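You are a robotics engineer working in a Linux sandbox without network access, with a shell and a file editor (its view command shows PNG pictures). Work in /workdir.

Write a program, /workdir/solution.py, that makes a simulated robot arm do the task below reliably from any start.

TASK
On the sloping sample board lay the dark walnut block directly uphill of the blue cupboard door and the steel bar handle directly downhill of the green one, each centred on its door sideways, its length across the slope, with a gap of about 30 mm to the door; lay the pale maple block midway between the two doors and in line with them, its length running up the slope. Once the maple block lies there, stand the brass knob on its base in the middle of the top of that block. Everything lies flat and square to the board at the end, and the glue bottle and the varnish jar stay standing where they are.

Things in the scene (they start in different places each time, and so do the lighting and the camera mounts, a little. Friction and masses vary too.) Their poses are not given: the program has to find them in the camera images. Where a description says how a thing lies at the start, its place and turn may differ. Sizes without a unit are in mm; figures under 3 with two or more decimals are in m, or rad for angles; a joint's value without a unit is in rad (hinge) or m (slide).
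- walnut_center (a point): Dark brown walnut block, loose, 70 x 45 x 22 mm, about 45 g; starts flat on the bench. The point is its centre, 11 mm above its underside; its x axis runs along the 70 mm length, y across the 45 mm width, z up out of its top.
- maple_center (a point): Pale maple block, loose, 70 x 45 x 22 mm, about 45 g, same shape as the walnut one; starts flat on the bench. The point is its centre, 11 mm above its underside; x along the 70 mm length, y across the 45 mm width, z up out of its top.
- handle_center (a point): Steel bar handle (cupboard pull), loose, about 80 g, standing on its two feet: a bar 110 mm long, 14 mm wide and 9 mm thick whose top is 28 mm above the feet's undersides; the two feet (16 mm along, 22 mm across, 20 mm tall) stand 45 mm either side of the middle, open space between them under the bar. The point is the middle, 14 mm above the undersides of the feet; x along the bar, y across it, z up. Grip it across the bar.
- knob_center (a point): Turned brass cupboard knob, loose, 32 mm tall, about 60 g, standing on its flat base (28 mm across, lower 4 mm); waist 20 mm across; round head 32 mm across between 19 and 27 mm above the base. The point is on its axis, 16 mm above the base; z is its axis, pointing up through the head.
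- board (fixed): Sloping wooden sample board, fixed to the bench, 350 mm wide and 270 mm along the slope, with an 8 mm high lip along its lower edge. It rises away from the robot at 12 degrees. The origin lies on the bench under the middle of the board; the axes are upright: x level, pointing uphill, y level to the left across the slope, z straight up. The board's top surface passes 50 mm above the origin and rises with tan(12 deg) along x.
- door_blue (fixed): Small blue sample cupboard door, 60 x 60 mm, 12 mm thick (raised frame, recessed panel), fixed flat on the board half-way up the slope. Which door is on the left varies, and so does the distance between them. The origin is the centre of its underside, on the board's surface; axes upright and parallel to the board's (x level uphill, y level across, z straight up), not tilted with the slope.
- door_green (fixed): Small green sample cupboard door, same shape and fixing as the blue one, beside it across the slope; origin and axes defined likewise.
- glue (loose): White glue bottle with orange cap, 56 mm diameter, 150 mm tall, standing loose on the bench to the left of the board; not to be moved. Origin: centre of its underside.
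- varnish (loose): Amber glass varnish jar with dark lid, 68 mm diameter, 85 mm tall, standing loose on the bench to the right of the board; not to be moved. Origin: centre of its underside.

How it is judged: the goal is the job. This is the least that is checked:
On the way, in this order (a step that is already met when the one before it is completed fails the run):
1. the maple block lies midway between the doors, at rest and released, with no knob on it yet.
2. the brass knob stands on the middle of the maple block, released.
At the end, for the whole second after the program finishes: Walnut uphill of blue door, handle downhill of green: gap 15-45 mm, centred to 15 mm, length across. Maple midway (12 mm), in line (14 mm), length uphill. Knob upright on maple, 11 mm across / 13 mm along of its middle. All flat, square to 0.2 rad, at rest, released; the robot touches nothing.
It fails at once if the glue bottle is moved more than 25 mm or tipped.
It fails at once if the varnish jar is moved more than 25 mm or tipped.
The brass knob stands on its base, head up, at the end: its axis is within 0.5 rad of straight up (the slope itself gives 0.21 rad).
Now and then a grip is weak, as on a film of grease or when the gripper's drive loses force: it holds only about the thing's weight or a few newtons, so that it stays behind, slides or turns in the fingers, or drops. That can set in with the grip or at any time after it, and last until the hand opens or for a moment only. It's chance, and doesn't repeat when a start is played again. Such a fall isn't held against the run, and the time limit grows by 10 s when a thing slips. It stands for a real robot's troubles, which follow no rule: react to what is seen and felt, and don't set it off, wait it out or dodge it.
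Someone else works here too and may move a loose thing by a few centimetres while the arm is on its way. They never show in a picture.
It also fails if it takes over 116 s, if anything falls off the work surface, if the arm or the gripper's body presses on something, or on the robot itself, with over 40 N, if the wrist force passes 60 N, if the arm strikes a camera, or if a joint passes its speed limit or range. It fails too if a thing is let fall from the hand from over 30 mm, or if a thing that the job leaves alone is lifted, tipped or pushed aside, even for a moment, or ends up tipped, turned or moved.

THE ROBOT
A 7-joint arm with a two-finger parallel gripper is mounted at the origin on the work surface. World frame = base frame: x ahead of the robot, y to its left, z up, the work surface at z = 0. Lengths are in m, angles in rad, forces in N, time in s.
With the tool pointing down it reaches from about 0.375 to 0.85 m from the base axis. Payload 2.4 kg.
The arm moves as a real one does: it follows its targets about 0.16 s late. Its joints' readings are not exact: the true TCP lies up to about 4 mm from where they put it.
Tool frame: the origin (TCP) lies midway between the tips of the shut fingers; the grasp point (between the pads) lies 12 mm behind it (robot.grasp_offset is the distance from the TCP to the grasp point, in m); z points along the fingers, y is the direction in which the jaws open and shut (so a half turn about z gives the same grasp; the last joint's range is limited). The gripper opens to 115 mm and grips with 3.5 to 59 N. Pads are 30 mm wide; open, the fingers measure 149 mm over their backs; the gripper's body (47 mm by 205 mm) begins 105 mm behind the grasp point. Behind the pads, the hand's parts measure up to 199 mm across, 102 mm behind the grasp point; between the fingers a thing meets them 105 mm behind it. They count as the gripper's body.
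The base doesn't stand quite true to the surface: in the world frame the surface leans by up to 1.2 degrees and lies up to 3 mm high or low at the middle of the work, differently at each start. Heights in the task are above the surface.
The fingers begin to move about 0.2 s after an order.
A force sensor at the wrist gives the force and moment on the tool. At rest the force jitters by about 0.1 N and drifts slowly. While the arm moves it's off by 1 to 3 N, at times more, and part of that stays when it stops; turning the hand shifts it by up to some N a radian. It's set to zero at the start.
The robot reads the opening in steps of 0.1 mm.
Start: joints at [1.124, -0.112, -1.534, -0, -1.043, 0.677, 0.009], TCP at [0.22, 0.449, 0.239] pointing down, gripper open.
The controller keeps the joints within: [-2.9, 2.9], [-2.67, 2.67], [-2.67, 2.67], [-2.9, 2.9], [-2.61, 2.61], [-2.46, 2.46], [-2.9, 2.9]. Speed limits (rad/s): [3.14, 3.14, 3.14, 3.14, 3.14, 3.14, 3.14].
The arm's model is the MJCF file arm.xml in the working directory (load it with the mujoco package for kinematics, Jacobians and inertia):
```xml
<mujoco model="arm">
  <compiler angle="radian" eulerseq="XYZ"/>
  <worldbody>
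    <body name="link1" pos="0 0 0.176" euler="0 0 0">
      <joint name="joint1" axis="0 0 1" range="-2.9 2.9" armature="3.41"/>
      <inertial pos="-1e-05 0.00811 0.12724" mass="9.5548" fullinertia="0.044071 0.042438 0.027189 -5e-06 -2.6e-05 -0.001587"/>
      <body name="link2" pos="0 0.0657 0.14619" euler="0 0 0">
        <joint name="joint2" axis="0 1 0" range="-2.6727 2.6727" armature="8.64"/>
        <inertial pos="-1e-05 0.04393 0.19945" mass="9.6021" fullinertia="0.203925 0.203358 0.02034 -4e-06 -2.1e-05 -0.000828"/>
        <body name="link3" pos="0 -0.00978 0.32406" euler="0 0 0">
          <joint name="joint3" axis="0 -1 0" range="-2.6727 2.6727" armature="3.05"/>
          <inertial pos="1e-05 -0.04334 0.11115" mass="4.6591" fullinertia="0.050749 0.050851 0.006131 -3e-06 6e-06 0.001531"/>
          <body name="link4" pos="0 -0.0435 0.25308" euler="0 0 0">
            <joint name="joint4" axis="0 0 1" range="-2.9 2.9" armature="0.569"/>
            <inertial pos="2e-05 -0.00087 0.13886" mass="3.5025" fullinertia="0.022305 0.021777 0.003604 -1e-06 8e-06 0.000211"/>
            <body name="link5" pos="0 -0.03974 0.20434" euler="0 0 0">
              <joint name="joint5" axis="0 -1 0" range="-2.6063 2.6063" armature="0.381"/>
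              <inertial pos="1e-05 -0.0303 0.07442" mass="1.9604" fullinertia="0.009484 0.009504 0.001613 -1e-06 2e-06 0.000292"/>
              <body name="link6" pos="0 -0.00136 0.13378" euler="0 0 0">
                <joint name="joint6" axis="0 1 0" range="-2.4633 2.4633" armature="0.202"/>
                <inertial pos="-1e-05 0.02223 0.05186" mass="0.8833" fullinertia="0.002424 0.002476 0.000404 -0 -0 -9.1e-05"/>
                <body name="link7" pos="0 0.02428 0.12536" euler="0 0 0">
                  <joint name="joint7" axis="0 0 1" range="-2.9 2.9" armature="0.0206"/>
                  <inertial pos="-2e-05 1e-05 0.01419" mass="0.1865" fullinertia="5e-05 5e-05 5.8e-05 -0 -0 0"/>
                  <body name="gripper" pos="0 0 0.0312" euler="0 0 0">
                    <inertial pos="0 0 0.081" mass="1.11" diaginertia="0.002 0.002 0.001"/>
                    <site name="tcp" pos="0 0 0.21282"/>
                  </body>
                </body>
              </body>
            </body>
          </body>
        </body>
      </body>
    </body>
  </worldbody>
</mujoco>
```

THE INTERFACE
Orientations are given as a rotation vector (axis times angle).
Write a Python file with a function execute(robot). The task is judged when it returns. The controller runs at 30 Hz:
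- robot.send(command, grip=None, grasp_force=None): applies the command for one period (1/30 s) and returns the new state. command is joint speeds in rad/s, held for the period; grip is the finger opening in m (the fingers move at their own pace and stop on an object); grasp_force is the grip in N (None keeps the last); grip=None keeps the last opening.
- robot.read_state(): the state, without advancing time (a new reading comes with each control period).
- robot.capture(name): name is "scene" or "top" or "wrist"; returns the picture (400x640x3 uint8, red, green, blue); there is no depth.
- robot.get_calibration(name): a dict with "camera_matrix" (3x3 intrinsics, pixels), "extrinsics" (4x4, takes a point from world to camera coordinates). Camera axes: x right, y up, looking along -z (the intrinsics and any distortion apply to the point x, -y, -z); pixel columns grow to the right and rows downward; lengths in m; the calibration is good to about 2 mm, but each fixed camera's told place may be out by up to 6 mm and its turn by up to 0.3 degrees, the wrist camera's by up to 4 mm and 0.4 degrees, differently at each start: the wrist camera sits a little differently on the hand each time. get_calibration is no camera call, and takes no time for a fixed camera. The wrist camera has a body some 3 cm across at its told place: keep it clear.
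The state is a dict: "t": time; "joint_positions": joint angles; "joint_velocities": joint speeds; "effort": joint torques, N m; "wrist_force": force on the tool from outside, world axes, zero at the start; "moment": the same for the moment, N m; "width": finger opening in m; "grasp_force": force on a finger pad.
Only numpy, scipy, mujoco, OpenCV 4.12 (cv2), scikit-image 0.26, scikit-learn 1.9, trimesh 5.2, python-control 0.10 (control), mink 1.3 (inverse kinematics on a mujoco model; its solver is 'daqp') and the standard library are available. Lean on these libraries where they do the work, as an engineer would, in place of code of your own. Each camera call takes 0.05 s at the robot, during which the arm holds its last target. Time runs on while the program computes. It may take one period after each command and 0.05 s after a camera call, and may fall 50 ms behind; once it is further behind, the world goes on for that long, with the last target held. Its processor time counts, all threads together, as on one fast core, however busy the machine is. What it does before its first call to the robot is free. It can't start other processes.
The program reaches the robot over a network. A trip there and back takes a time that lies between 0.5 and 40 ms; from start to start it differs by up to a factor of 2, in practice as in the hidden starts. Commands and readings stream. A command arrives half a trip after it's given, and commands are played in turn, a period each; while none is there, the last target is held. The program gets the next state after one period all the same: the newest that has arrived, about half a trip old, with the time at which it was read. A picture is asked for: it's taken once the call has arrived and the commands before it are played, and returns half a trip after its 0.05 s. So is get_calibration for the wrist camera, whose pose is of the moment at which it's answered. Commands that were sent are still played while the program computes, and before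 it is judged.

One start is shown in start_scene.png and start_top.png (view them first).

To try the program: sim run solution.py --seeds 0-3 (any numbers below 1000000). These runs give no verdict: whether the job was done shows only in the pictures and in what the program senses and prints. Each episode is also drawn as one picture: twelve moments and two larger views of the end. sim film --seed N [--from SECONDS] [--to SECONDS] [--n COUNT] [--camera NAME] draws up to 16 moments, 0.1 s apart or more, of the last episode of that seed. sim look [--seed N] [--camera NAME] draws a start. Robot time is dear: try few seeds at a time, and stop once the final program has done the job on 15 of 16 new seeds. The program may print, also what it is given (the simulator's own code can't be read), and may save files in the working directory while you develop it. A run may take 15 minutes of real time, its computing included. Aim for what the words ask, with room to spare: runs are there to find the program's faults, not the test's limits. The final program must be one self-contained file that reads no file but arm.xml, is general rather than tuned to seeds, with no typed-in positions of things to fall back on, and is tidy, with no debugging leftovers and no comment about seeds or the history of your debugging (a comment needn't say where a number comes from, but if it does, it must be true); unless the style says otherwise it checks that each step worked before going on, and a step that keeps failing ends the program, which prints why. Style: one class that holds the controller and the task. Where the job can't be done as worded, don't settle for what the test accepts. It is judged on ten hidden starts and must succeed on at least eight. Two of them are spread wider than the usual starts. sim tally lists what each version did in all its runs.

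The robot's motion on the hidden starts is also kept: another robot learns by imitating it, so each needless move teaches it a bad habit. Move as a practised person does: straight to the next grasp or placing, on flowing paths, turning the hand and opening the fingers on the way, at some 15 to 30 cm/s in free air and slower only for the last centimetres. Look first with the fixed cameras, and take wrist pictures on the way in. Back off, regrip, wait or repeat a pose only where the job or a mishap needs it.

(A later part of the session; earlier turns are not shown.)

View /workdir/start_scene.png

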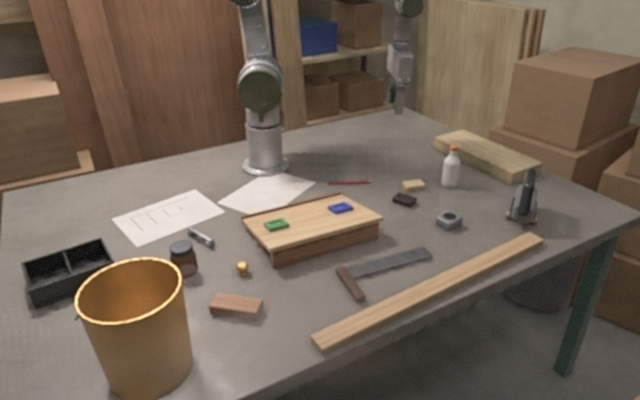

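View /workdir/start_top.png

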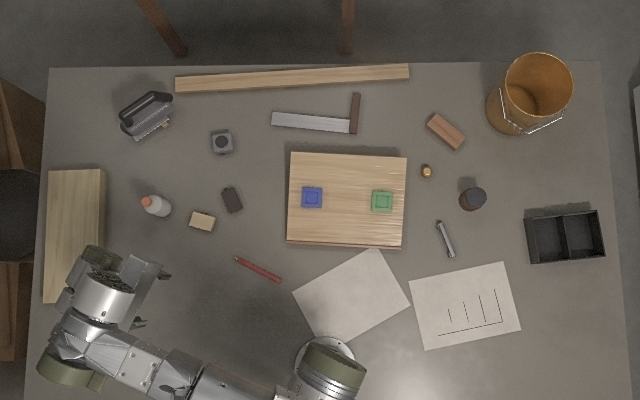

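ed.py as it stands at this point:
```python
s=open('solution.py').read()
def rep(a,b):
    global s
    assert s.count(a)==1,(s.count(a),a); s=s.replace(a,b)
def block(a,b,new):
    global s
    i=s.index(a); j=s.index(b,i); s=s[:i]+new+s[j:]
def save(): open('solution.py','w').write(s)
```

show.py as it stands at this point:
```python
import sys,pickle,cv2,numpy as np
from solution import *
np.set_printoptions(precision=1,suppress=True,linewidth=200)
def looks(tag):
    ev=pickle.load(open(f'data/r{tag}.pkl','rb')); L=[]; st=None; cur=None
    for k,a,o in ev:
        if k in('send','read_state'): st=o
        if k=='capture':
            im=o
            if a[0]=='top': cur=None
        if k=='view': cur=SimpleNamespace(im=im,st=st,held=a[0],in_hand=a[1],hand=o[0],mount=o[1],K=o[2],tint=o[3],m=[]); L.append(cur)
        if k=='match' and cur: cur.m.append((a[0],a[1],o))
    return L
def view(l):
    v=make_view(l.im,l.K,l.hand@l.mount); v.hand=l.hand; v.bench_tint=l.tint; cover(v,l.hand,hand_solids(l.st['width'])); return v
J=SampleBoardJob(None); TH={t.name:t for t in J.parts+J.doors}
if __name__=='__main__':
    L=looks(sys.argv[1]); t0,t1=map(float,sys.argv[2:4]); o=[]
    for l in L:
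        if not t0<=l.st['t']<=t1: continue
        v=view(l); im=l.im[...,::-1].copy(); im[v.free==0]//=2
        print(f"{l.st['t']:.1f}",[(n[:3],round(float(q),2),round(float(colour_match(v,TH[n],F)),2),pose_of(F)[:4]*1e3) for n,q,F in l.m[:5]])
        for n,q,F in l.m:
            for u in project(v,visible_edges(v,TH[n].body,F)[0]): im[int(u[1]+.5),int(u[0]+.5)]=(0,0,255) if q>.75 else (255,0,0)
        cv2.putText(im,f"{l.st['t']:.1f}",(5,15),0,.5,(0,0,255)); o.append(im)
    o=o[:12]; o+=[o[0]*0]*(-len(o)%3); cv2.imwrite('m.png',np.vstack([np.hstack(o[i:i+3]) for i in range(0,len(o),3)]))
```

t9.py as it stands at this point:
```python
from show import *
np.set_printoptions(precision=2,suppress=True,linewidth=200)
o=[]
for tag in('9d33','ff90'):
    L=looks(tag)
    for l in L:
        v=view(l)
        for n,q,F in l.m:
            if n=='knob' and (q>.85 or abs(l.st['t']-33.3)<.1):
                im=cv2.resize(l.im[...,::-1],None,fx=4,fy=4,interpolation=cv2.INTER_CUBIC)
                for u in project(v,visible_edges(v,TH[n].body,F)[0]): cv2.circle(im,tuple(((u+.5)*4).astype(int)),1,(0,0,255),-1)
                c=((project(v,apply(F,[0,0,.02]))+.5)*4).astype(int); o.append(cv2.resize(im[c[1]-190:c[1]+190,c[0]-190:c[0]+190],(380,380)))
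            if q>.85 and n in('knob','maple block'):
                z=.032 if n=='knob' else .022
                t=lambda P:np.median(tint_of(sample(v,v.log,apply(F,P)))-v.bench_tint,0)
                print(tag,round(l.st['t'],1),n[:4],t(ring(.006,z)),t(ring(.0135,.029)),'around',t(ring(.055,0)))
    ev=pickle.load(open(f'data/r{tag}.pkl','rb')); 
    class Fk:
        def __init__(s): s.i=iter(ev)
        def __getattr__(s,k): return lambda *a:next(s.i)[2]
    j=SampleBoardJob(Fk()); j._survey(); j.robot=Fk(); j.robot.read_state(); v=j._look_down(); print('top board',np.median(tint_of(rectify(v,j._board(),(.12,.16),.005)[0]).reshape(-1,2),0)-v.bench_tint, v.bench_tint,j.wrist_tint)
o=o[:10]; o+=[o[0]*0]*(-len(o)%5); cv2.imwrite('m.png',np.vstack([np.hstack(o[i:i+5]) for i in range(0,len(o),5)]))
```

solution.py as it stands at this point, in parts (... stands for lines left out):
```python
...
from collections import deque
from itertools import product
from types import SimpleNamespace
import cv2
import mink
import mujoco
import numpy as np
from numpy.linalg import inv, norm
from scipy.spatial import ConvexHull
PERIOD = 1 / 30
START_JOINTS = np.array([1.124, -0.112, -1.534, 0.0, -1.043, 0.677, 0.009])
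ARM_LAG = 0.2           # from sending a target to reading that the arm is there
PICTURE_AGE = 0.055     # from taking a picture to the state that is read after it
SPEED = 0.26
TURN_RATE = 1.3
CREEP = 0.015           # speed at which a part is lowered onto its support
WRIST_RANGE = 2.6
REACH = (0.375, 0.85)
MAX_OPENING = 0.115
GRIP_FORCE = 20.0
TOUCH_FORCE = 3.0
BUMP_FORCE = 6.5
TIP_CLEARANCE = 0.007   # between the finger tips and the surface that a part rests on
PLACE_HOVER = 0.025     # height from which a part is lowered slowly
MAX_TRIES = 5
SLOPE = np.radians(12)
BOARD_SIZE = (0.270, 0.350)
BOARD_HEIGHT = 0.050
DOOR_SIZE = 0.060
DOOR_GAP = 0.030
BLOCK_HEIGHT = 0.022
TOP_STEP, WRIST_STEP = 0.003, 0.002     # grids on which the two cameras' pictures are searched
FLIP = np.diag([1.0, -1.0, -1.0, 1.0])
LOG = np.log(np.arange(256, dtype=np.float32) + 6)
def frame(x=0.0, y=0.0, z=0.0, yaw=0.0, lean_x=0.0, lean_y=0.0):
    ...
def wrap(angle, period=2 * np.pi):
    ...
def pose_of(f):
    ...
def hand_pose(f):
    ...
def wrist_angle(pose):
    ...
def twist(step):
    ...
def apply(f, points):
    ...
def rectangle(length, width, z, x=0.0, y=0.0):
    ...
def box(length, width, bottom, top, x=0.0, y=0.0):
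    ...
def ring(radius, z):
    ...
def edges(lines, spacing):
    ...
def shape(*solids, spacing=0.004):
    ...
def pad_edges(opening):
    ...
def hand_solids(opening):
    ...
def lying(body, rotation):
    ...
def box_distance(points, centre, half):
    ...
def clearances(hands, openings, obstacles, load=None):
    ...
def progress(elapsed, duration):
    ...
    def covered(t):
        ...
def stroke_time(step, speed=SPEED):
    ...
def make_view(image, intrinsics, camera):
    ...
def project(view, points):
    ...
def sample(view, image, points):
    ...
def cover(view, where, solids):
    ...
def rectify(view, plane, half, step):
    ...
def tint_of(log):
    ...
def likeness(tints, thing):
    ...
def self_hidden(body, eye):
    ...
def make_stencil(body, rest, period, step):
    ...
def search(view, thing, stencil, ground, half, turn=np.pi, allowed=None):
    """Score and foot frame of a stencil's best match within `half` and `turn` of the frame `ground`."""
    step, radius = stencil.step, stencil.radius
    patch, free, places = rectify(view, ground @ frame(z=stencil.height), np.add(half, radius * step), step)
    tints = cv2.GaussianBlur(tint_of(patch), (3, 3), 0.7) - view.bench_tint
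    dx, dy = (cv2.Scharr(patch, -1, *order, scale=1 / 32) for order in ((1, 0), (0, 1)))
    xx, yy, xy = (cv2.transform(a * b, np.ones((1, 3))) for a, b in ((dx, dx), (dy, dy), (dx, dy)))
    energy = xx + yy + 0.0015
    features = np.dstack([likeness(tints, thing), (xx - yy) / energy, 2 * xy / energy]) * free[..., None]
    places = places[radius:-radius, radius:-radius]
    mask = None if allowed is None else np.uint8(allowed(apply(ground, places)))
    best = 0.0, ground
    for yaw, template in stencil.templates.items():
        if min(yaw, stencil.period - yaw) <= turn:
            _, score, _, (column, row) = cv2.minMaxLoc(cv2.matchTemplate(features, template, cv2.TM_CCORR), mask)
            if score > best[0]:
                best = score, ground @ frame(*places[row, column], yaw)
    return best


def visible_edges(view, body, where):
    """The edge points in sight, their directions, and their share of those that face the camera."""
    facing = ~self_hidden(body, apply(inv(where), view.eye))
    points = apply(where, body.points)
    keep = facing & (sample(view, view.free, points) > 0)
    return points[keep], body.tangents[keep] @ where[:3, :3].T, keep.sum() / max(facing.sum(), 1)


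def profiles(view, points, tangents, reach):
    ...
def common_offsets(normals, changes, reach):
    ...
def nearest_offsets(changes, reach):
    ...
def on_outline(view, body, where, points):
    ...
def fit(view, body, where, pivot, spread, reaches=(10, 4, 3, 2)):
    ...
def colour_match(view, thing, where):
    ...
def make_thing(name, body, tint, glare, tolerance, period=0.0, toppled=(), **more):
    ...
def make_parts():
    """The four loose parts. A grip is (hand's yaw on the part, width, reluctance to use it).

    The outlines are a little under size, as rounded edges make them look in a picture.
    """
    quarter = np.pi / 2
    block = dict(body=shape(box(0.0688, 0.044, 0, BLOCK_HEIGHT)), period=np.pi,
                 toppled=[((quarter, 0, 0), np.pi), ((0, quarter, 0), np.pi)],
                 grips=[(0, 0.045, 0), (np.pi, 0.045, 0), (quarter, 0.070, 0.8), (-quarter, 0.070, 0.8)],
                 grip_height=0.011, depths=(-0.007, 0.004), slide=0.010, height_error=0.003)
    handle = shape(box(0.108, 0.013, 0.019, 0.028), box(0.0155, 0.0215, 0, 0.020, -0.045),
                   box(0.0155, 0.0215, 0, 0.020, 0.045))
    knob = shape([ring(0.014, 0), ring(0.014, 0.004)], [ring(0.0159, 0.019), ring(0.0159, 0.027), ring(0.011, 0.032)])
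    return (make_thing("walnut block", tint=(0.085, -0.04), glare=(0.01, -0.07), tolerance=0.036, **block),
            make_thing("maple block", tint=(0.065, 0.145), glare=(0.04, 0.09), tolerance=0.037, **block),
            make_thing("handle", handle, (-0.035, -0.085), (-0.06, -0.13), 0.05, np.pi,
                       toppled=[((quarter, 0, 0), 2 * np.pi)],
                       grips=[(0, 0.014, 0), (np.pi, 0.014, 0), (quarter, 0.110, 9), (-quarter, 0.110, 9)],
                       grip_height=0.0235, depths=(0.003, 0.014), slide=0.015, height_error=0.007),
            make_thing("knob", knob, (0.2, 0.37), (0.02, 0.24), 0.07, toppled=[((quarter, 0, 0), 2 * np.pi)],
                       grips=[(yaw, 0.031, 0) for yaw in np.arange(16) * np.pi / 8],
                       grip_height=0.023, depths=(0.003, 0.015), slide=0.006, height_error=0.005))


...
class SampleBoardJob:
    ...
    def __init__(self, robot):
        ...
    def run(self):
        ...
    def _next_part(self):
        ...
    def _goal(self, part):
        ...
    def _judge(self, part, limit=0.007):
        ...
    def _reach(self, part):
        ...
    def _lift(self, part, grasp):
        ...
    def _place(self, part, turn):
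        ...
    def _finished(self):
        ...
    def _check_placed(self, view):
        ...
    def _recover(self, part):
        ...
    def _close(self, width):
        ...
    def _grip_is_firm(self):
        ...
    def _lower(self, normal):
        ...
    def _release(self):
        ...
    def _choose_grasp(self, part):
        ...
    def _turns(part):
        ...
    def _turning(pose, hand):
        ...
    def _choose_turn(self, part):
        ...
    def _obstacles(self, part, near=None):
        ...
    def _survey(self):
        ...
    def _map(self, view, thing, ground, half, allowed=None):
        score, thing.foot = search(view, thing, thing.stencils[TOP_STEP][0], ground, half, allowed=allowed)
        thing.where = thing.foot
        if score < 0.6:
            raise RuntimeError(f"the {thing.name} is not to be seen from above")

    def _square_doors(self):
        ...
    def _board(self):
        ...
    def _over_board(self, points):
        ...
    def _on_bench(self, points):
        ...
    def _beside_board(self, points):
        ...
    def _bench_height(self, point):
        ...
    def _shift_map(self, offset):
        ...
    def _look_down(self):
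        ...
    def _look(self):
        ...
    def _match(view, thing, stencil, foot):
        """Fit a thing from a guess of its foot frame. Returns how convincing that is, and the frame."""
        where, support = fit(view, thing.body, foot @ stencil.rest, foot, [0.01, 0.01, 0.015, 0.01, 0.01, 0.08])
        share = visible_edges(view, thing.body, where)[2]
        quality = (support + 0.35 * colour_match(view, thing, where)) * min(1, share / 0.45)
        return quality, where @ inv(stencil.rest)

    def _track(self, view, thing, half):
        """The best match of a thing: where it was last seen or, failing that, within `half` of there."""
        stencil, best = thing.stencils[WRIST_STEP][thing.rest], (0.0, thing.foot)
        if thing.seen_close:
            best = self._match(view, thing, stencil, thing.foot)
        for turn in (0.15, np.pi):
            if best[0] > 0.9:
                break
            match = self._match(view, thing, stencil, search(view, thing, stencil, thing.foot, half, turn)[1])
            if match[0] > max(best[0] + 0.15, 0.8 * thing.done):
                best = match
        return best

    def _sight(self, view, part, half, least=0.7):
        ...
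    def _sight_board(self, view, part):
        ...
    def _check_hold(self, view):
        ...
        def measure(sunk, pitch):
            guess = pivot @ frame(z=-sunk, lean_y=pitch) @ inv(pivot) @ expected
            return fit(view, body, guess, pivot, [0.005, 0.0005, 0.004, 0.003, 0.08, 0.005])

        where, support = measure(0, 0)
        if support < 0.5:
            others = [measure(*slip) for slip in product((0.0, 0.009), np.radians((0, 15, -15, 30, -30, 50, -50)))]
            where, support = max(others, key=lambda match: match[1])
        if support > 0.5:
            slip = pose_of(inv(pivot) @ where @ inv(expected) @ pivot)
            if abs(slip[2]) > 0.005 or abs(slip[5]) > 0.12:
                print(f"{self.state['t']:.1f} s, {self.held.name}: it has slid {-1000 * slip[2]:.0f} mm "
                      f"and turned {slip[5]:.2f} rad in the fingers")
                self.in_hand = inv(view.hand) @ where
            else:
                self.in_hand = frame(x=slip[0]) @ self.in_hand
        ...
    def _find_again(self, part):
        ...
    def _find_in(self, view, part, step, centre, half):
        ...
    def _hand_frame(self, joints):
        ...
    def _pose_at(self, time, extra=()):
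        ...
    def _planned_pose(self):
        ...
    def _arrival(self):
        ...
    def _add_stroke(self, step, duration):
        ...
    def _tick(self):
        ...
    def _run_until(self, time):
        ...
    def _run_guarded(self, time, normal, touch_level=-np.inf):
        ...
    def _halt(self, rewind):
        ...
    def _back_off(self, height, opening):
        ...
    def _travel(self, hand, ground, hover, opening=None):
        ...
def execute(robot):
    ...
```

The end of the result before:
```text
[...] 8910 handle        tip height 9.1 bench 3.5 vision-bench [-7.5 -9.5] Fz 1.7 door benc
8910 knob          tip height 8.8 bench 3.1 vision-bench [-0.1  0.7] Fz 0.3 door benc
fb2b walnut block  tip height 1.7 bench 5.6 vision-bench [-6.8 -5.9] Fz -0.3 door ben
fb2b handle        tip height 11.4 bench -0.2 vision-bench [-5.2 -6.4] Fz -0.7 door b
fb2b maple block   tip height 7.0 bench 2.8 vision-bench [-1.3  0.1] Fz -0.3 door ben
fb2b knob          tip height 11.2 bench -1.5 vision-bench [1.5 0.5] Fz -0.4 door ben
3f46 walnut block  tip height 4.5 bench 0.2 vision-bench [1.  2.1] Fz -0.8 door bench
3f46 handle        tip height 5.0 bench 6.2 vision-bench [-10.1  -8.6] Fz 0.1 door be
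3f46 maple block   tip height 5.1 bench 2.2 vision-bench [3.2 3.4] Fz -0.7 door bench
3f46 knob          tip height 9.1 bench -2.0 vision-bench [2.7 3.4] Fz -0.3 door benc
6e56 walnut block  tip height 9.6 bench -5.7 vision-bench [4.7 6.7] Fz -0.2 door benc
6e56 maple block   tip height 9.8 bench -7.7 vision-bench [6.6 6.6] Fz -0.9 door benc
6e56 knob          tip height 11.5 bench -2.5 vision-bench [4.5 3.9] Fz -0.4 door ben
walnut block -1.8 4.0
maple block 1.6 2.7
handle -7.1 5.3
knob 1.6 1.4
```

```bash
cd /workdir; python - <<'E'
from ed import *
rep("0.015, 0.01, 0.01, 0.08]","0.007, 0.01, 0.01, 0.08]")
rep('''block = dict(body=shape(box(0.0688, 0.044, 0, BLOCK_HEIGHT)), period=np.pi,
                 toppled=''','''block = dict(period=np.pi, toppled=''')
rep('''make_thing("walnut block", tint=(0.085, -0.04), glare=(0.01, -0.07), tolerance=0.036, **block)''','''make_thing("walnut block", walnut, (0.085, -0.04), (0.01, -0.07), 0.036, **block)''')
rep('''make_thing("maple block", tint=(0.065, 0.145), glare=(0.04, 0.09), tolerance=0.037, **block)''','''make_thing("maple block", maple, (0.065, 0.145), (0.04, 0.09), 0.037, **block)''')
rep('''    handle = shape(box(0.108, 0.013,''','''    walnut, maple = shape(box(0.0683, 0.0436, 0, BLOCK_HEIGHT)), shape(box(0.0692, 0.0443, 0, BLOCK_HEIGHT))
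    handle = shape(box(0.106, 0.013,''')
rep("slide=0.010, height_error=0.003","slide=0.010, height_error=0.0025")
rep("height_error=0.007","height_error=0.005")
rep("slide=0.006, height_error=0.005","slide=0.006, height_error=0.0025")
rep("[ring(0.0159, 0.019), ring(0.0159, 0.027), ring(0.011, 0.032)]","[ring(0.016, 0.019), ring(0.016, 0.027), ring(0.011, 0.032)]")
rep("abs(slip[2]) > 0.005 or","abs(slip[2]) > 0.009 or")
rep("frame(x=slip[0]) @ self.in_hand","frame(slip[0], 0, slip[2] / 2) @ self.in_hand")
save()
E
T="b7a7 0085 bff5 3c26 8910 fb2b 3f46 6e56"; python t13.py $T | tail -4; OMP_NUM_THREADS=1 python t10.py $T 2>&1 | grep -v held | cut -c1-230
cat > droptail.py <<'E'

class Drop(Dev):
    """Opens the fingers during a carry, to exercise the recovery."""
    def _survey(s):
        super()._survey(); s.rng=np.random.default_rng(); s.plan={p.name:s.rng.uniform(.35,1.7) for p in s.parts}; s.t0=None
    def _tick(s):
        if s.held and s.held.name in s.plan:
            s.t0=s.t0 or s.clock
            if s.clock-s.t0>s.plan[s.held.name]:
                print(f"   TEST DROP {s.held.name} at {s.state['t']:.1f}",s._pose_at(s.clock)[:3].round(3)); del s.plan[s.held.name]; s.t0=None
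                s.opening=s.held_width+.004; s.until=s.clock+.15
        if getattr(s,'until',None) and s.clock>s.until: s.opening=0.; s.until=None
        super()._tick()
    def _find_again(s,p):
        super()._find_again(p); print('   found',p.name,'rest',p.rest,pose_of(p.foot).round(3),'close',p.seen_close)
JOB=Drop
E
cat solution.py devtail.py droptail.py > drop.py; sim run drop.py --seeds 20-22
```

```text
walnut block -0.8 3.8
maple block 0.3 2.8
handle -2.5 3.4
knob 0.2 1.9
b7a7 walnut block  8 q [ 89.6  91.6 113.5] xy [0.7 1.3 1.5] z [2.  2.9 3.7] ms [ 14.9 112. ] []
b7a7 walnut block  28 q [ 78.9  84.6 118.7] xy [ 2.3 13.4 14.1] z [-7.2  1.7  4. ] ms [ 12.5 113.2] [(0.81, 14, 15.5, 0), (0.83, 12, 15.5, 0), (0.79, 10, 17.9, 0), (0.85, 9, 17.9, 0), (0.87, 13, 32.6, 0), (0.87, 13, 32.6, 0)]
b7a7 maple block   8 q [116.8 117.4 124.1] xy [1.  1.1 1.1] z [-3.2 -2.8 -1.1] ms [13.4 20.2] []
b7a7 maple block   24 q [ 52.1  90.2 113.2] xy [ 1.3  1.9 44.9] z [-5.  -0.7  3.5] ms [ 15.8 126.7] [(0.75, 43, 34.6, 0), (0.52, 45, 34.6, 0)]
b7a7 handle        4 q [ 89.8  91.8 103.7] xy [2.4 2.6 2.7] z [-6.9 -1.1  4.1] ms [ 32.  148.8] []
b7a7 handle        8 q [86.2 86.4 90. ] xy [2.5 3.  3.1] z [-4.4 -2.1  1.5] ms [ 79.3 147. ] []
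b7a7 knob          8 q [112.4 114.2 123.9] xy [0.7 1.  1.2] z [1.2 2.5 4.6] ms [11.4 13.9] []
b7a7 knob          8 q [117.  117.1 125.1] xy [0.9 1.2 1.5] z [-1.1 -0.   2.9] ms [11.3 14.1] []
b7a7 blue door     44 q [ 97.5 103.  119. ] xy [1.1 2.3 4.7] z [-4.4 -0.   2.1] ms [10.3 17.5] [(1.19, 5, 15.5, 1), (1.19, 5, 15.5, 1)]
b7a7 green door    24 q [ 96.2 117.1 127.7] xy [1.4 2.1 6.4] z [-3.1 -1.5  7.3] ms [10.1 16.2] [(0.97, 6, 17.9, 0), (1.2, 6, 35.8, 0)]
0085 walnut block  8 q [ 93.5  93.5 121.6] xy [0.6 1.3 2.7] z [0.6 1.9 7.2] ms [11.8 21.3] []
0085 walnut block  32 q [ 60.3  77.1 129. ] xy [ 0.8 11.  11.4] z [-7.2  1.7  5. ] ms [ 10.2 101.2] [(0.77, 11, 24.1, 0), (0.77, 11, 24.1, 0), (0.71, 11, 25.9, 0), (0.63, 11, 31.9, 0), (0.6, 11, 31.9, 0)]
0085 maple block   8 q [124.4 124.9 127.3] xy [0.5 0.8 0.8] z [-2.  -0.6  0.5] ms [12.1 20.3] []
0085 maple block   20 q [ 87.3  94.8 107. ] xy [ 0.9  3.5 17.9] z [-1.2 -0.6  4.5] ms [11.2 98.1] [(0.95, 18, 30.1, 0), (0.9, 14, 30.1, 0)]
0085 handle        8 q [ 89.6  94.1 107.4] xy [1.1 1.9 2.2] z [-3.5 -0.5  0.9] ms [ 22.  119.7] []
0085 handle        16 q [79.4 90.  95.9] xy [3.4 4.  4.1] z [-5.1 -2.1  2.3] ms [ 16.7 136.5] []
0085 knob          16 q [116.3 117.9 124.5] xy [1.6 3.6 4.1] z [-2.3  0.2  2. ] ms [12.7 21.7] []
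0085 knob          8 q [113.6 114.7 116.6] xy [0.7 1.2 1.3] z [-2.5 -1.9  0.6] ms [10.7 13.1] []
0085 blue door     40 q [ 84.5 100.  123.7] xy [0.8 2.  6.7] z [-1.9  0.9  1.7] ms [11.3 53.2] [(0.85, 7, 24.1, 0)]
0085 green door    44 q [109.  120.7 130.1] xy [1.3 2.9 3.5] z [-2.1 -0.1  2. ] ms [11.  19.1] []
bff5 walnut block  12 q [88.2 89.8 94. ] xy [1.1 5.2 6.3] z [-1.9  3.3  6.5] ms [ 18.9 123.8] [(0.88, 5, 2.3, 1), (0.97, 6, 2.3, 0)]
bff5 walnut block  32 q [ 98.5 117.1 128.1] xy [0.9 1.2 1.5] z [-1.5  1.1  4.4] ms [10.2 22.1] []
bff5 maple block   8 q [128.3 129.  129.8] xy [0.8 1.3 1.3] z [-3.5 -1.   0.8] ms [10.2 18.7] []
bff5 maple block   20 q [ 96.8  99.8 123.4] xy [0.8 1.1 1.2] z [-3.5 -1.2  4.4] ms [12.2 18.9] []
bff5 handle        8 q [86.9 90.9 96.3] xy [1.4 1.4 1.5] z [-4.5  0.2  4.6] ms [ 17.7 138.6] []
bff5 handle        12 q [67.8 79.2 84.1] xy [1.4 3.3 7.9] z [-5.2 -2.8  4. ] ms [135.9 146.7] [(0.68, 2, 22.5, 0), (0.86, 8, 29.9, 0)]
bff5 knob          20 q [117.6 120.5 125.1] xy [1.  1.7 2.9] z [-4.4 -1.6  2.5] ms [10.8 13.6] []
bff5 knob          8 q [113.1 113.4 116.7] xy [0.5 1.  1. ] z [-2.4 -1.2 -0.6] ms [10.6 13.2] []
bff5 blue door     40 q [114.3 115.5 126.3] xy [1.  1.2 1.3] z [-2.  -0.6  0.6] ms [10.7 16.2] []
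bff5 green door    40 q [ 76.3 110.2 123. ] xy [ 0.6  2.2 10.6] z [-4.7  0.9  2.5] ms [ 8.8 49.4] [(0.76, 11, 22.5, 0)]
3c26 walnut block  16 q [100.6 103.4 117.7] xy [1.1 1.4 1.8] z [-3.2 -0.4  3.2] ms [14.7 25.2] []
3c26 walnut block  8 q [121.1 121.1 128.1] xy [1.2 1.5 1.5] z [0.2 1.1 1.7] ms [10.1 19. ] []
3c26 maple block   8 q [110.9 111.  118.6] xy [0.3 0.7 0.9] z [-2.  -1.6  0.1] ms [10.  16.6] []
3c26 maple block   24 q [51.9 71.1 98.9] xy [ 1.3  1.9 50.3] z [-3.2 -1.5  4.5] ms [ 16.2 116.2] [(0.52, 14, 32.3, 0), (0.61, 50, 32.3, 0)]
3c26 handle        8 q [ 90.7  91.7 114.2] xy [2.5 2.7 2.7] z [-7.1 -4.6  0.2] ms [18.2 25.4] []
3c26 handle        16 q [91.5 93.4 99.5] xy [1.8 3.1 3.5] z [-2.9 -0.8  3.1] ms [16.5 26. ] []
3c26 knob          8 q [115.2 115.3 118.7] xy [0.7 0.8 1. ] z [-2.4 -1.3  1.3] ms [10.8 13.7] []
3c26 knob          8 q [119.  120.  122.3] xy [0.4 0.7 0.7] z [-1.   0.2  1.9] ms [10.9 13.4] []
3c26 blue door     28 q [105.2 109.6 130.7] xy [1.2 1.5 1.6] z [-3.7  0.3  2.1] ms [11.5 17.3] []
3c26 green door    40 q [ 97.2 116.9 126.1] xy [1.2 1.8 7.5] z [-2.1  0.5  3.5] ms [11.4 17.8] [(1.19, 7, 32.3, 0)]
8910 walnut block  12 q [ 92.   95.7 108.3] xy [1.2 4.2 4.5] z [-2.1 -1.7  1.5] ms [12.9 21.4] [(1.03, 5, 6.8, 0)]
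8910 walnut block  8 q [120.6 123.6 128. ] xy [0.9 1.4 1.8] z [-2.8  0.6  1.7] ms [13.5 19.7] []
8910 maple block   8 q [117.1 120.1 123.8] xy [0.7 0.8 0.9] z [-2.5 -1.8 -1.3] ms [13.3 20.6] []
8910 maple block   28 q [ 51.   83.3 111.2] xy [ 1.4 15.3 18. ] z [-3.3 -1.7  5.1] ms [ 17.7 118.1] [(0.83, 16, 30.5, 0), (0.83, 16, 30.5, 0), (0.58, 15, 32.2, 0), (0.51, 18, 32.2, 0)]
8910 handle        8 q [85.2 86.3 89.6] xy [1.1 1.4 1.7] z [-5.5 -1.3  1.6] ms [ 61.6 143.6] []
8910 handle        16 q [ 77.7  83.  108.4] xy [0.7 1.5 2.6] z [-3.8 -0.5  2.6] ms [ 19.8 143.2] []
8910 knob          16 q [116.9 117.1 119.6] xy [0.4 1.1 2.1] z [-3.4 -0.6  2. ] ms [ 9.4 13. ] []
8910 knob          8 q [120.9 121.5 123.5] xy [0.7 0.8 0.8] z [-2.  -0.9  1.1] ms [ 9.2 13.6] []
8910 blue door     36 q [ 68.4  91.  115.8] xy [ 1.   3.  15.6] z [-4.7 -1.5  5.1] ms [10. 53.] [(0.68, 16, 9.2, 0)]
8910 green door    36 q [101.4 108.4 122.2] xy [1.2 5.  7.2] z [-1.7  0.7  4.2] ms [10.3 15.1] [(1.07, 6, 6.8, 1), (1.07, 5, 6.8, 1), (1.01, 7, 6.8, 0), (1.01, 7, 6.8, 0), (1.18, 5, 32.2, 0)]
fb2b walnut block  8 q [129.4 130.  130.6] xy [0.6 0.9 0.9] z [-0.3  1.6  2.9] ms [13.1 19. ] []
fb2b walnut block  40 q [ 61.  109.8 121.5] xy [1.7 2.2 8.6] z [-2.6 -0.1  4.3] ms [ 12.  108.1] [(0.83, 6, 15.4, 0), (0.61, 9, 15.4, 0)]
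fb2b maple block   12 q [ 65.6 113.6 126.6] xy [0.6 3.5 8. ] z [-2.2 -0.9  0.3] ms [ 12.6 106.2] [(0.66, 8, 2.3, 0)]
fb2b maple block   20 q [ 81.3  89.3 105.8] xy [0.8 2.4 2.4] z [-5.2 -1.1  3. ] ms [ 16.6 106.7] []
fb2b handle        4 q [ 90.9  96.2 110.9] xy [0.2 0.8 1. ] z [-0.6 -0.5 -0.3] ms [16.9 23.2] []
fb2b handle        12 q [ 90.8  91.4 100.2] xy [1.1 4.3 4.6] z [-5.  -0.   2.2] ms [15.4 23. ] [(1.01, 5, 31.1, 0)]
fb2b knob          12 q [121.4 121.8 124.5] xy [0.7 1.1 1.3] z [-3.8 -1.3  2.2] ms [ 9.4 11.8] []
fb2b knob          8 q [111.  111.2 116.7] xy [0.9 1.2 1.3] z [-1.8 -1.1  1.8] ms [ 9.2 11.5] []
fb2b blue door     40 q [ 66.4  93.5 119.2] xy [1.  2.3 8.9] z [-2.4 -0.1  3.5] ms [ 8.1 38.5] [(0.66, 9, 27.2, 0)]
fb2b green door    44 q [ 85.3 105.4 127.6] xy [1.2 2.3 3.7] z [-5.1 -0.1  2.7] ms [12.2 51. ] []
Traceback (most recent call last):
  File "/workdir/t10.py", line 18, in <module>
    F=max(c,key=lambda x:x[0])[1].copy(); F[:3,3]=np.median([f[:3,3] for _,f in c],0); R.append((n,a,b,F))
      ~~~^^^^^^^^^^^^^^^^^^^^^
ValueError: max() iterable argument is empty
seed 20: stopped at 10.74 s: the force at the wrist passed 60 N (10.74 s, 1.74 s of it while the program computed)
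  peaks (forces smoothed over 0.04 s; joint_speed as a share of its limit): {'wrist_N': 60.34, 'joint_speed': 0.36}; upsets: ['maple was moved 26 mm at 1.6 s']
  printed:
       grasp maple block [3.142 0.045 0.   ] pitch 0.00 slide 0 open 0.071 cost 0.48
    2.4 s, maple block: it has moved
       grasp maple block [3.142 0.045 0.   ] pitch 0.00 slide 0 open 0.071 cost 0.12
       TEST DROP maple block at 5.6 [0.398 0.152 0.141]
    6.2 s, maple block: it slipped out of the fingers
       found maple block rest 0 [ 0.495  0.092  0.054  0.014  0.006 -0.209] close True
       grasp maple block [-1.571  0.07   0.8  ] pitch 0.00 slide 0 open 0.096 cost 1.46
    10.6 s, maple block: the fingers met something on the way down
seed 21: ran (15.57 s, 3.53 s of it while the program computed)
  peaks (forces smoothed over 0.04 s; joint_speed as a share of its limit): {'wrist_N': 3.12, 'joint_speed': 0.55}
  printed:
       grasp handle [3.142 0.014 0.   ] pitch 0.00 slide 0 open 0.040 cost 1.11
       TEST DROP handle at 6.1 [0.456 0.126 0.129]
    6.6 s, handle: it slipped out of the fingers
    ~~~^^
      File "/workdir/drop.py", line 991, in _tick
        raise InterruptedError("it slipped out of the fingers")
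    InterruptedError: it slipped out of the fingers
    
    During handling of the above exception, another exception occurred:
    
    Traceback (most recent call last):
      File "/workdir/drop.py", line 1097, in execute
        try: j.run()
             ~~~~~^^
      File "/workdir/drop.py", line 486, in run
        self._recover(part)
        ~~~~~~~~~~~~~^^^^^^
      File "/workdir/drop.py", line 611, in _recover
        self._find_again(part)
        ~~~~~~~~~~~~~~~~^^^^^^
      File "/workdir/drop.py", line 1115, in _find_again
        super()._find_again(p); print('   found',p.name,'rest',p.rest,pose_of(p.foot).round(3),'close',p.seen_close)
        ~~~~~~~~~~~~~~~~~~~^^^
      File "/workdir/drop.py", line 933, in _find_again
        raise RuntimeError(f"the {part.name} is nowhere to be seen")
    RuntimeError: the handle is nowhere to be seen
    
    log 4edf
seed 22: ran (22.64 s, 2.08 s of it while the program computed)
  peaks (forces smoothed over 0.04 s; joint_speed as a share of its limit): {'wrist_N': 22.78, 'joint_speed': 0.42}
  printed:
       grasp maple block [0.    0.045 0.   ] pitch 0.00 slide 0 open 0.071 cost 0.76
       TEST DROP maple block at 5.7 [0.46  0.164 0.141]
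    6.3 s, maple block: it slipped out of the fingers
       found maple block rest 0 [ 0.448  0.081  0.039  0.785  0.009 -0.209] close True
       grasp maple block [3.142 0.045 0.   ] pitch 0.00 slide 0 open 0.071 cost 0.65
    14.0 s, maple block: put down 0.4 mm, 0.1 mm and 0.01 rad from its place
       grasp handle [3.142 0.014 0.   ] pitch 0.00 slide 0 open 0.040 cost 0.67
       TEST DROP handle at 19.3 [0.479 0.096 0.129]
    19.8 s, handle: it slipped out of the fingers
       found handle rest 1 [ 0.394  0.05   0.027  1.801  0.011 -0.209] close True
    Traceback (most recent call last):
      File "/workdir/drop.py", line 1097, in execute
        try: j.run()
             ~~~~~^^
      File "/workdir/drop.py", line 483, in run
        self._place(part, self._lift(part, self._reach(part)))
                                           ~~~~~~~~~~~^^^^^^
      File "/workdir/drop.py", line 518, in _reach
        grasp = self._choose_grasp(part)
      File "/workdir/drop.py", line 1092, in _choose_grasp
        g=super()._choose_grasp(p); print(f"   grasp {p.name} {np.round(g.key[0],3)} pitch {g.key[1]:.2f} slide {g.key[2]} open {g.opening:.3f} cost {g.cost:.2f}"); return g
      File "/workdir/drop.py", line 687, in _choose_grasp
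        raise RuntimeError(f"there is no room to grasp the {part.name}")
    RuntimeError: there is no room to grasp the handle
    
    log 811d
seed 20 drawn, picture: /workdir/pics/film_28_20.png
seed 21 drawn, picture: /workdir/pics/film_28_21.png
seed 22 drawn, picture: /workdir/pics/film_28_22.png
3 run
```

```bash
cd /workdir; python show.py 4edf 6 9; cp m.png m0.png; python show.py 811d 19.5 30; cp m.png m1.png; sim film --seed 20 --from 6 --to 10.7 --n 12 --camera wrist; python -c "
import cv2,numpy as np
cv2.imwrite('m.png',np.vstack([cv2.imread('m0.png')[:400],cv2.imread('m1.png')[:400]]))"
```

View /workdir/m.png

View /workdir/pics/film_28_20.png

View /workdir/pics/film_28_21.png

```text
7.4 [('han', 0.0, 0.0, array([ 500.3,  320.1,   -2. , 2581. ])), ('han', 0.0, 0.0, array([ 500.3,  320.1,   -2. , 2581. ])), ('han', 0.0, 0.0, array([ 500.3,  320.1,   -2. , 2581. ])), ('han', 0.34, 0.0, array([ 377.6,   68. ,   -2. , 1473.8])), ('han', 0.18, 0.0, array([ 356.1,   73.4,   10.7, 1448.2]))]
20.7 [('han', 0.0, 0.0, array([572.4, 347.5,  -2.6, 518.7])), ('han', 0.0, 0.0, array([572.4, 347.5,  -2.6, 518.7])), ('han', 0.0, 0.0, array([572.4, 347.5,  -2.6, 518.7])), ('han', 0.45, 0.0, array([ 415.2, -156.6,   -0.1, 3071.6])), ('han', 0.29, 0.0, array([ 414.7, -129.4,    9.7,  -30.8]))]
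21.3 [('map', 1.26, 0.99, array([497.9,  45.1,  50.4,  52.3]))]
picture: /workdir/pics/part_0_20.png
```

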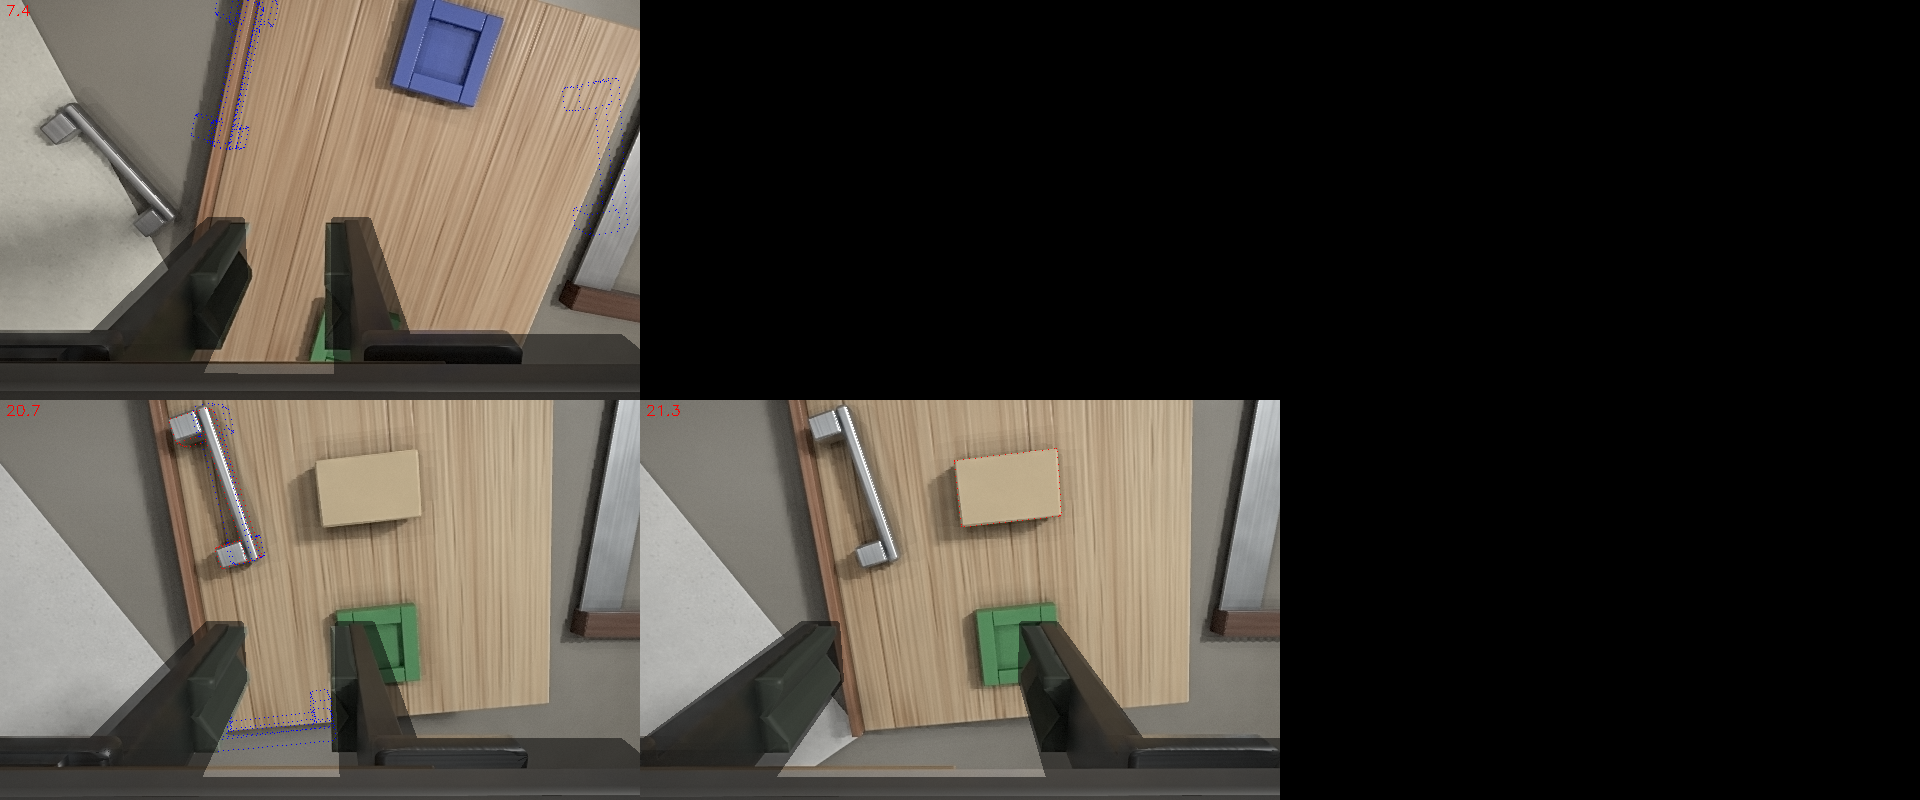

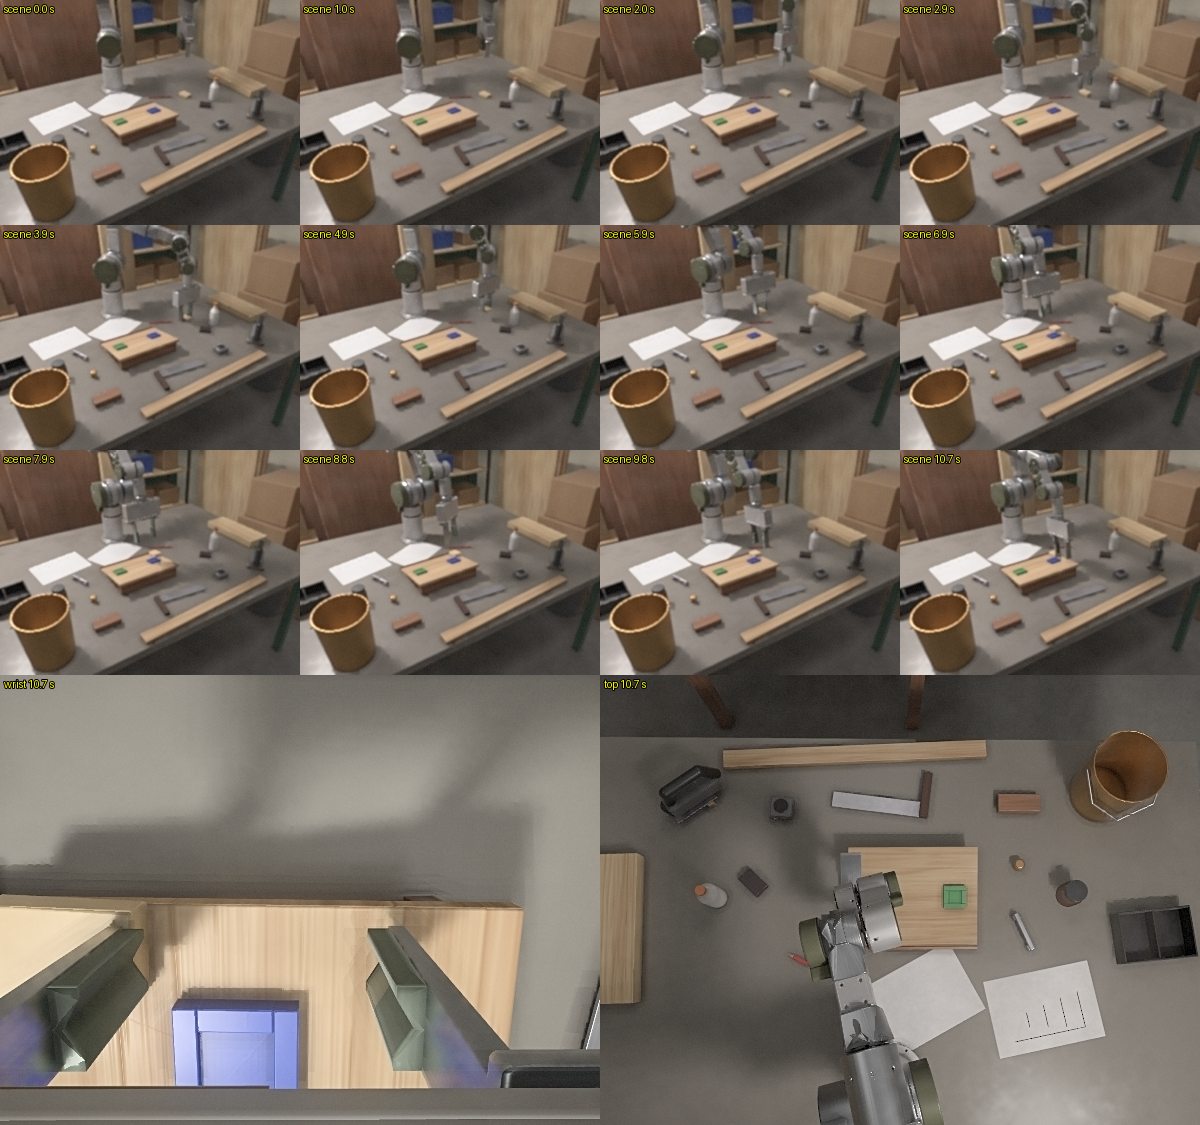

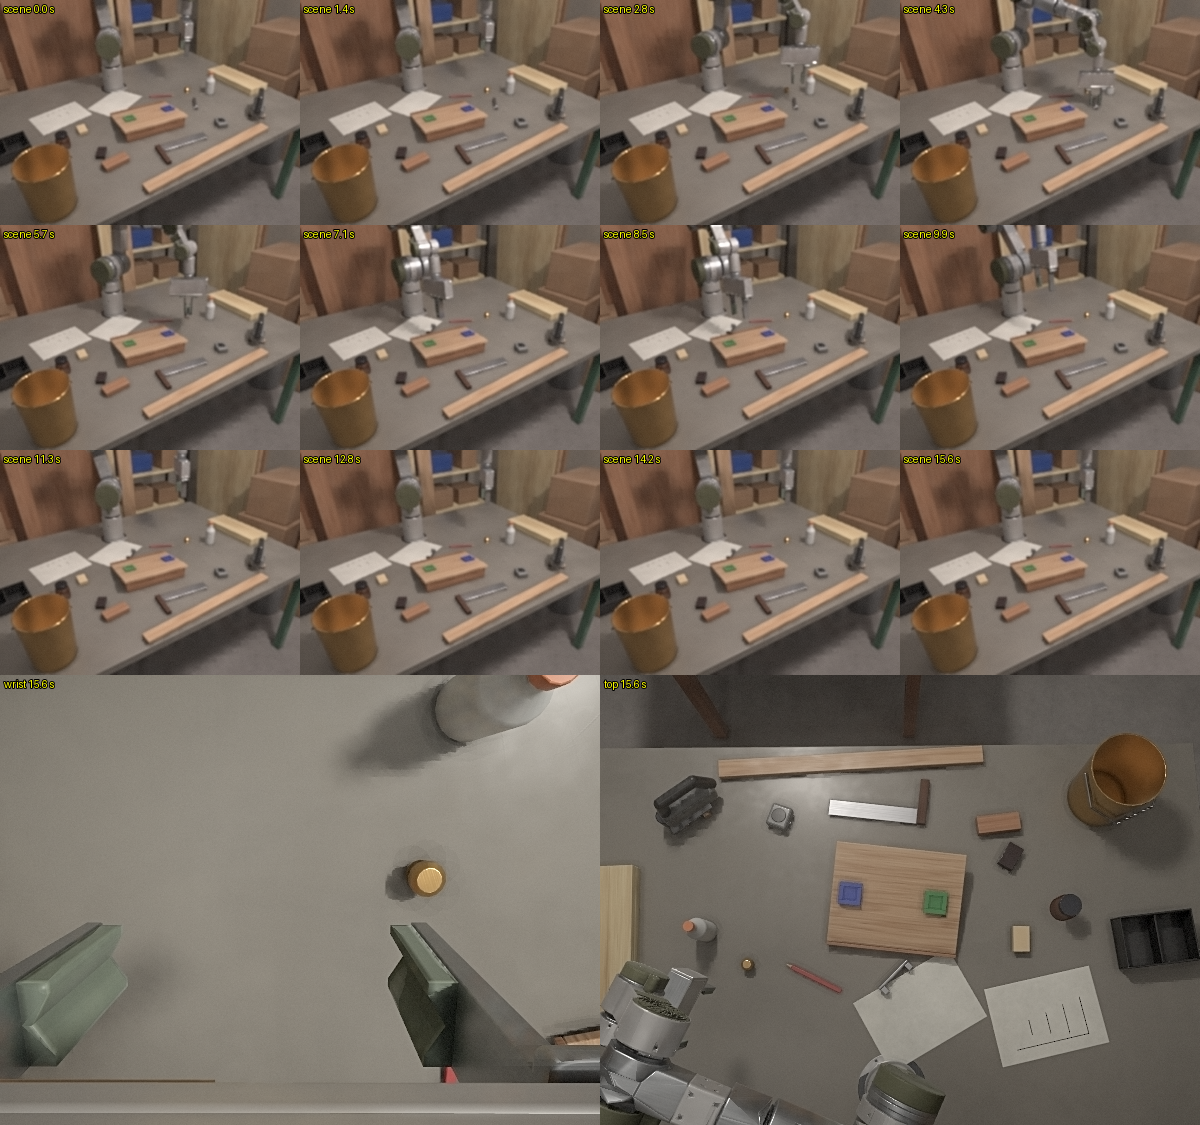

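```bash
cd /workdir; python - <<'E'
from ed import *
block("    best = 0.0, ground\n","def visible_edges",'''    found = []
    for yaw, template in stencil.templates.items():
        if min(yaw, stencil.period - yaw) <= turn:
            _, score, _, (column, row) = cv2.minMaxLoc(cv2.matchTemplate(features, template, cv2.TM_CCORR), mask)
            found.append((score, ground @ frame(*places[row, column], yaw)))
    return sorted(found, key=lambda match: -match[0])


''')
rep('''"""Score and foot frame of a stencil's best match within `half` and `turn` of the frame `ground`."""''','''"""Score and foot frame of a stencil's best place at each turn, best first, near the frame `ground`."""''')
rep("ground, half, allowed=allowed)\n        thing.where","ground, half, allowed=allowed)[0]\n        thing.where")
rep("thing.foot, half, turn)[1])","thing.foot, half, turn)[0][1])")
save()
E
cat > t14.py <<'E'
from show import *
import collections,multiprocessing as mp
cv2.setNumThreads(1)
def job(tag):
    ev=pickle.load(open(f'data/r{tag}.pkl','rb')); L=looks(tag); out=[]
    class Fk:
        def __init__(s): s.i=iter(ev)
        def __getattr__(s,k): return lambda *a:next(s.i)[2]
    j=SampleBoardJob(Fk()); j._survey()
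    for d in j.doors:
        c=[F for l in L for m,q,F in l.m if m==d.name and q>1.05]
        if c: d.where=frame(*np.median(c,0)[:3,3])
    j._square_doors()
    for l in [l for l in L if not l.held and l.hand[2,3]>.09][::2]:
        for p in j.parts:
            v=view(l); known=[F[:2,3] for k in L for m,q,F in k.m if m==p.name and q>.85]
            for g,ext,al in((frame(*l.hand[:2,3]),.2,j._on_bench),(j._board(),np.divide(BOARD_SIZE,2),None)):
                for r,st in enumerate(p.stencils[WRIST_STEP]):
                    sc,f=search(v,p,st,g,ext,allowed=al)[0]; q,f=j._match(v,p,st,f); w=f@st.rest
                    tp=any(norm(k-f[:2,3])<.03 for k in known)
                    out.append((p.name,r,tp,sc,q,colour_match(v,p,w),visible_edges(v,p.body,w)[2],tag,l.st['t'],al is None))
    return out
if __name__=='__main__':
    R=sum(mp.Pool(4).map(job,sys.argv[1:]),[])
    for n in list(TH)[:4]:
        print(n)
        for name,sel,k in(('true upright, worst',[r for r in R if r[0]==n and r[2] and r[1]==0 and r[6]>.8],1),('false, best',[r for r in R if r[0]==n and not r[2] and r[5]>.3],-1),('wrong rest, best',[r for r in R if r[0]==n and r[2] and r[1]>0],-1)):
            print('  ',name,len(sel),[f'r{r[1]} s{r[3]:.2f} q{r[4]:.2f} c{r[5]:.2f} v{r[6]:.1f}'+'B'*r[9] for r in sorted(sel,key=lambda r:k*r[4])[:7]])
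E
OMP_NUM_THREADS=1 python t14.py b7a7 0085 bff5 3c26 8910 fb2b 3f46 6e56 9d33
```

```text
walnut block
   true upright, worst 17 ['r0 s1.34 q0.61 c0.87 v0.9B', 'r0 s0.98 q0.65 c0.90 v0.9', 'r0 s1.19 q1.00 c0.85 v0.9B', 'r0 s1.68 q1.22 c0.96 v1.0', 'r0 s1.72 q1.23 c0.93 v1.0', 'r0 s1.62 q1.24 c0.97 v1.0', 'r0 s1.59 q1.27 c0.90 v1.0']
   false, best 26 ['r0 s0.96 q0.77 c0.99 v1.0', 'r0 s0.60 q0.75 c0.84 v1.0', 'r1 s0.90 q0.73 c0.51 v1.0', 'r0 s0.98 q0.72 c0.80 v1.0', 'r1 s0.94 q0.71 c0.57 v1.0', 'r0 s0.69 q0.71 c0.79 v1.0', 'r1 s0.79 q0.69 c0.40 v1.0B']
   wrong rest, best 31 ['r2 s1.10 q1.04 c0.97 v1.0', 'r2 s1.05 q1.01 c0.92 v1.0', 'r1 s1.12 q1.00 c0.99 v1.0B', 'r1 s1.09 q0.99 c0.98 v1.0', 'r2 s1.17 q0.96 c0.96 v0.9B', 'r2 s1.10 q0.90 c0.95 v1.0', 'r1 s1.06 q0.89 c0.95 v1.0']
maple block
   true upright, worst 13 ['r0 s1.00 q0.69 c0.34 v1.0B', 'r0 s1.37 q0.73 c0.31 v1.0B', 'r0 s1.36 q0.75 c0.42 v1.0B', 'r0 s1.28 q0.84 c0.35 v1.0B', 'r0 s1.30 q0.87 c0.32 v1.0B', 'r0 s1.39 q1.00 c0.29 v1.0B', 'r0 s1.24 q1.02 c0.30 v1.0B']
   false, best 35 ['r2 s1.09 q1.00 c0.91 v1.0B', 'r1 s0.89 q0.95 c0.65 v1.0B', 'r0 s0.81 q0.77 c0.40 v1.0B', 'r2 s1.07 q0.71 c0.82 v1.0B', 'r2 s1.19 q0.69 c0.91 v1.0', 'r0 s0.52 q0.65 c0.36 v0.4B', 'r1 s0.63 q0.64 c0.35 v1.0B']
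   wrong rest, best 16 ['r2 s1.15 q1.07 c0.70 v1.0B', 'r1 s1.14 q0.99 c0.98 v1.0', 'r1 s0.76 q0.98 c0.62 v1.0B', 'r2 s1.03 q0.92 c0.85 v1.0B', 'r1 s0.94 q0.91 c0.84 v1.0B', 'r1 s0.85 q0.86 c0.61 v1.0B', 'r2 s0.96 q0.85 c0.89 v1.0B']
handle
   true upright, worst 9 ['r0 s1.41 q0.87 c0.94 v1.0', 'r0 s1.06 q0.94 c0.71 v1.0B', 'r0 s1.16 q0.95 c0.81 v0.9', 'r0 s1.40 q0.96 c0.93 v1.0', 'r0 s1.24 q0.96 c0.80 v1.0B', 'r0 s1.51 q1.02 c0.98 v1.0', 'r0 s1.61 q1.08 c1.00 v1.0']
   false, best 10 ['r0 s0.51 q0.68 c0.50 v0.7', 'r1 s0.83 q0.68 c0.79 v1.0', 'r0 s0.94 q0.67 c0.84 v1.0', 'r1 s0.51 q0.53 c0.55 v0.9', 'r1 s0.56 q0.52 c0.69 v1.0', 'r1 s0.44 q0.47 c0.50 v1.0', 'r1 s0.52 q0.46 c0.57 v1.0']
   wrong rest, best 14 ['r1 s0.68 q1.02 c0.94 v0.6B', 'r1 s1.15 q0.89 c1.00 v0.8', 'r1 s1.22 q0.87 c0.94 v1.0B', 'r1 s1.20 q0.87 c0.94 v0.8', 'r1 s0.88 q0.74 c0.76 v1.0B', 'r1 s0.71 q0.70 c0.85 v0.6B', 'r1 s1.24 q0.68 c1.00 v0.8']
knob
   true upright, worst 17 ['r0 s1.65 q1.00 c0.89 v1.0B', 'r0 s1.63 q1.03 c0.89 v1.0B', 'r0 s1.69 q1.04 c0.94 v1.0B', 'r0 s1.59 q1.05 c0.93 v1.0B', 'r0 s1.66 q1.07 c0.96 v1.0B', 'r0 s1.71 q1.07 c0.93 v1.0B', 'r0 s1.55 q1.07 c0.94 v1.0B']
   false, best 2 ['r0 s1.55 q0.91 c0.93 v1.0B', 'r1 s1.28 q0.76 c0.91 v1.0B']
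   wrong rest, best 18 ['r1 s1.43 q0.95 c0.96 v1.0B', 'r1 s1.40 q0.86 c0.89 v1.0B', 'r1 s1.36 q0.84 c0.89 v1.0', 'r1 s1.31 q0.83 c0.85 v1.0', 'r1 s1.17 q0.83 c0.92 v1.0', 'r1 s1.33 q0.78 c0.79 v1.0B', 'r1 s1.14 q0.74 c0.94 v1.0']
```

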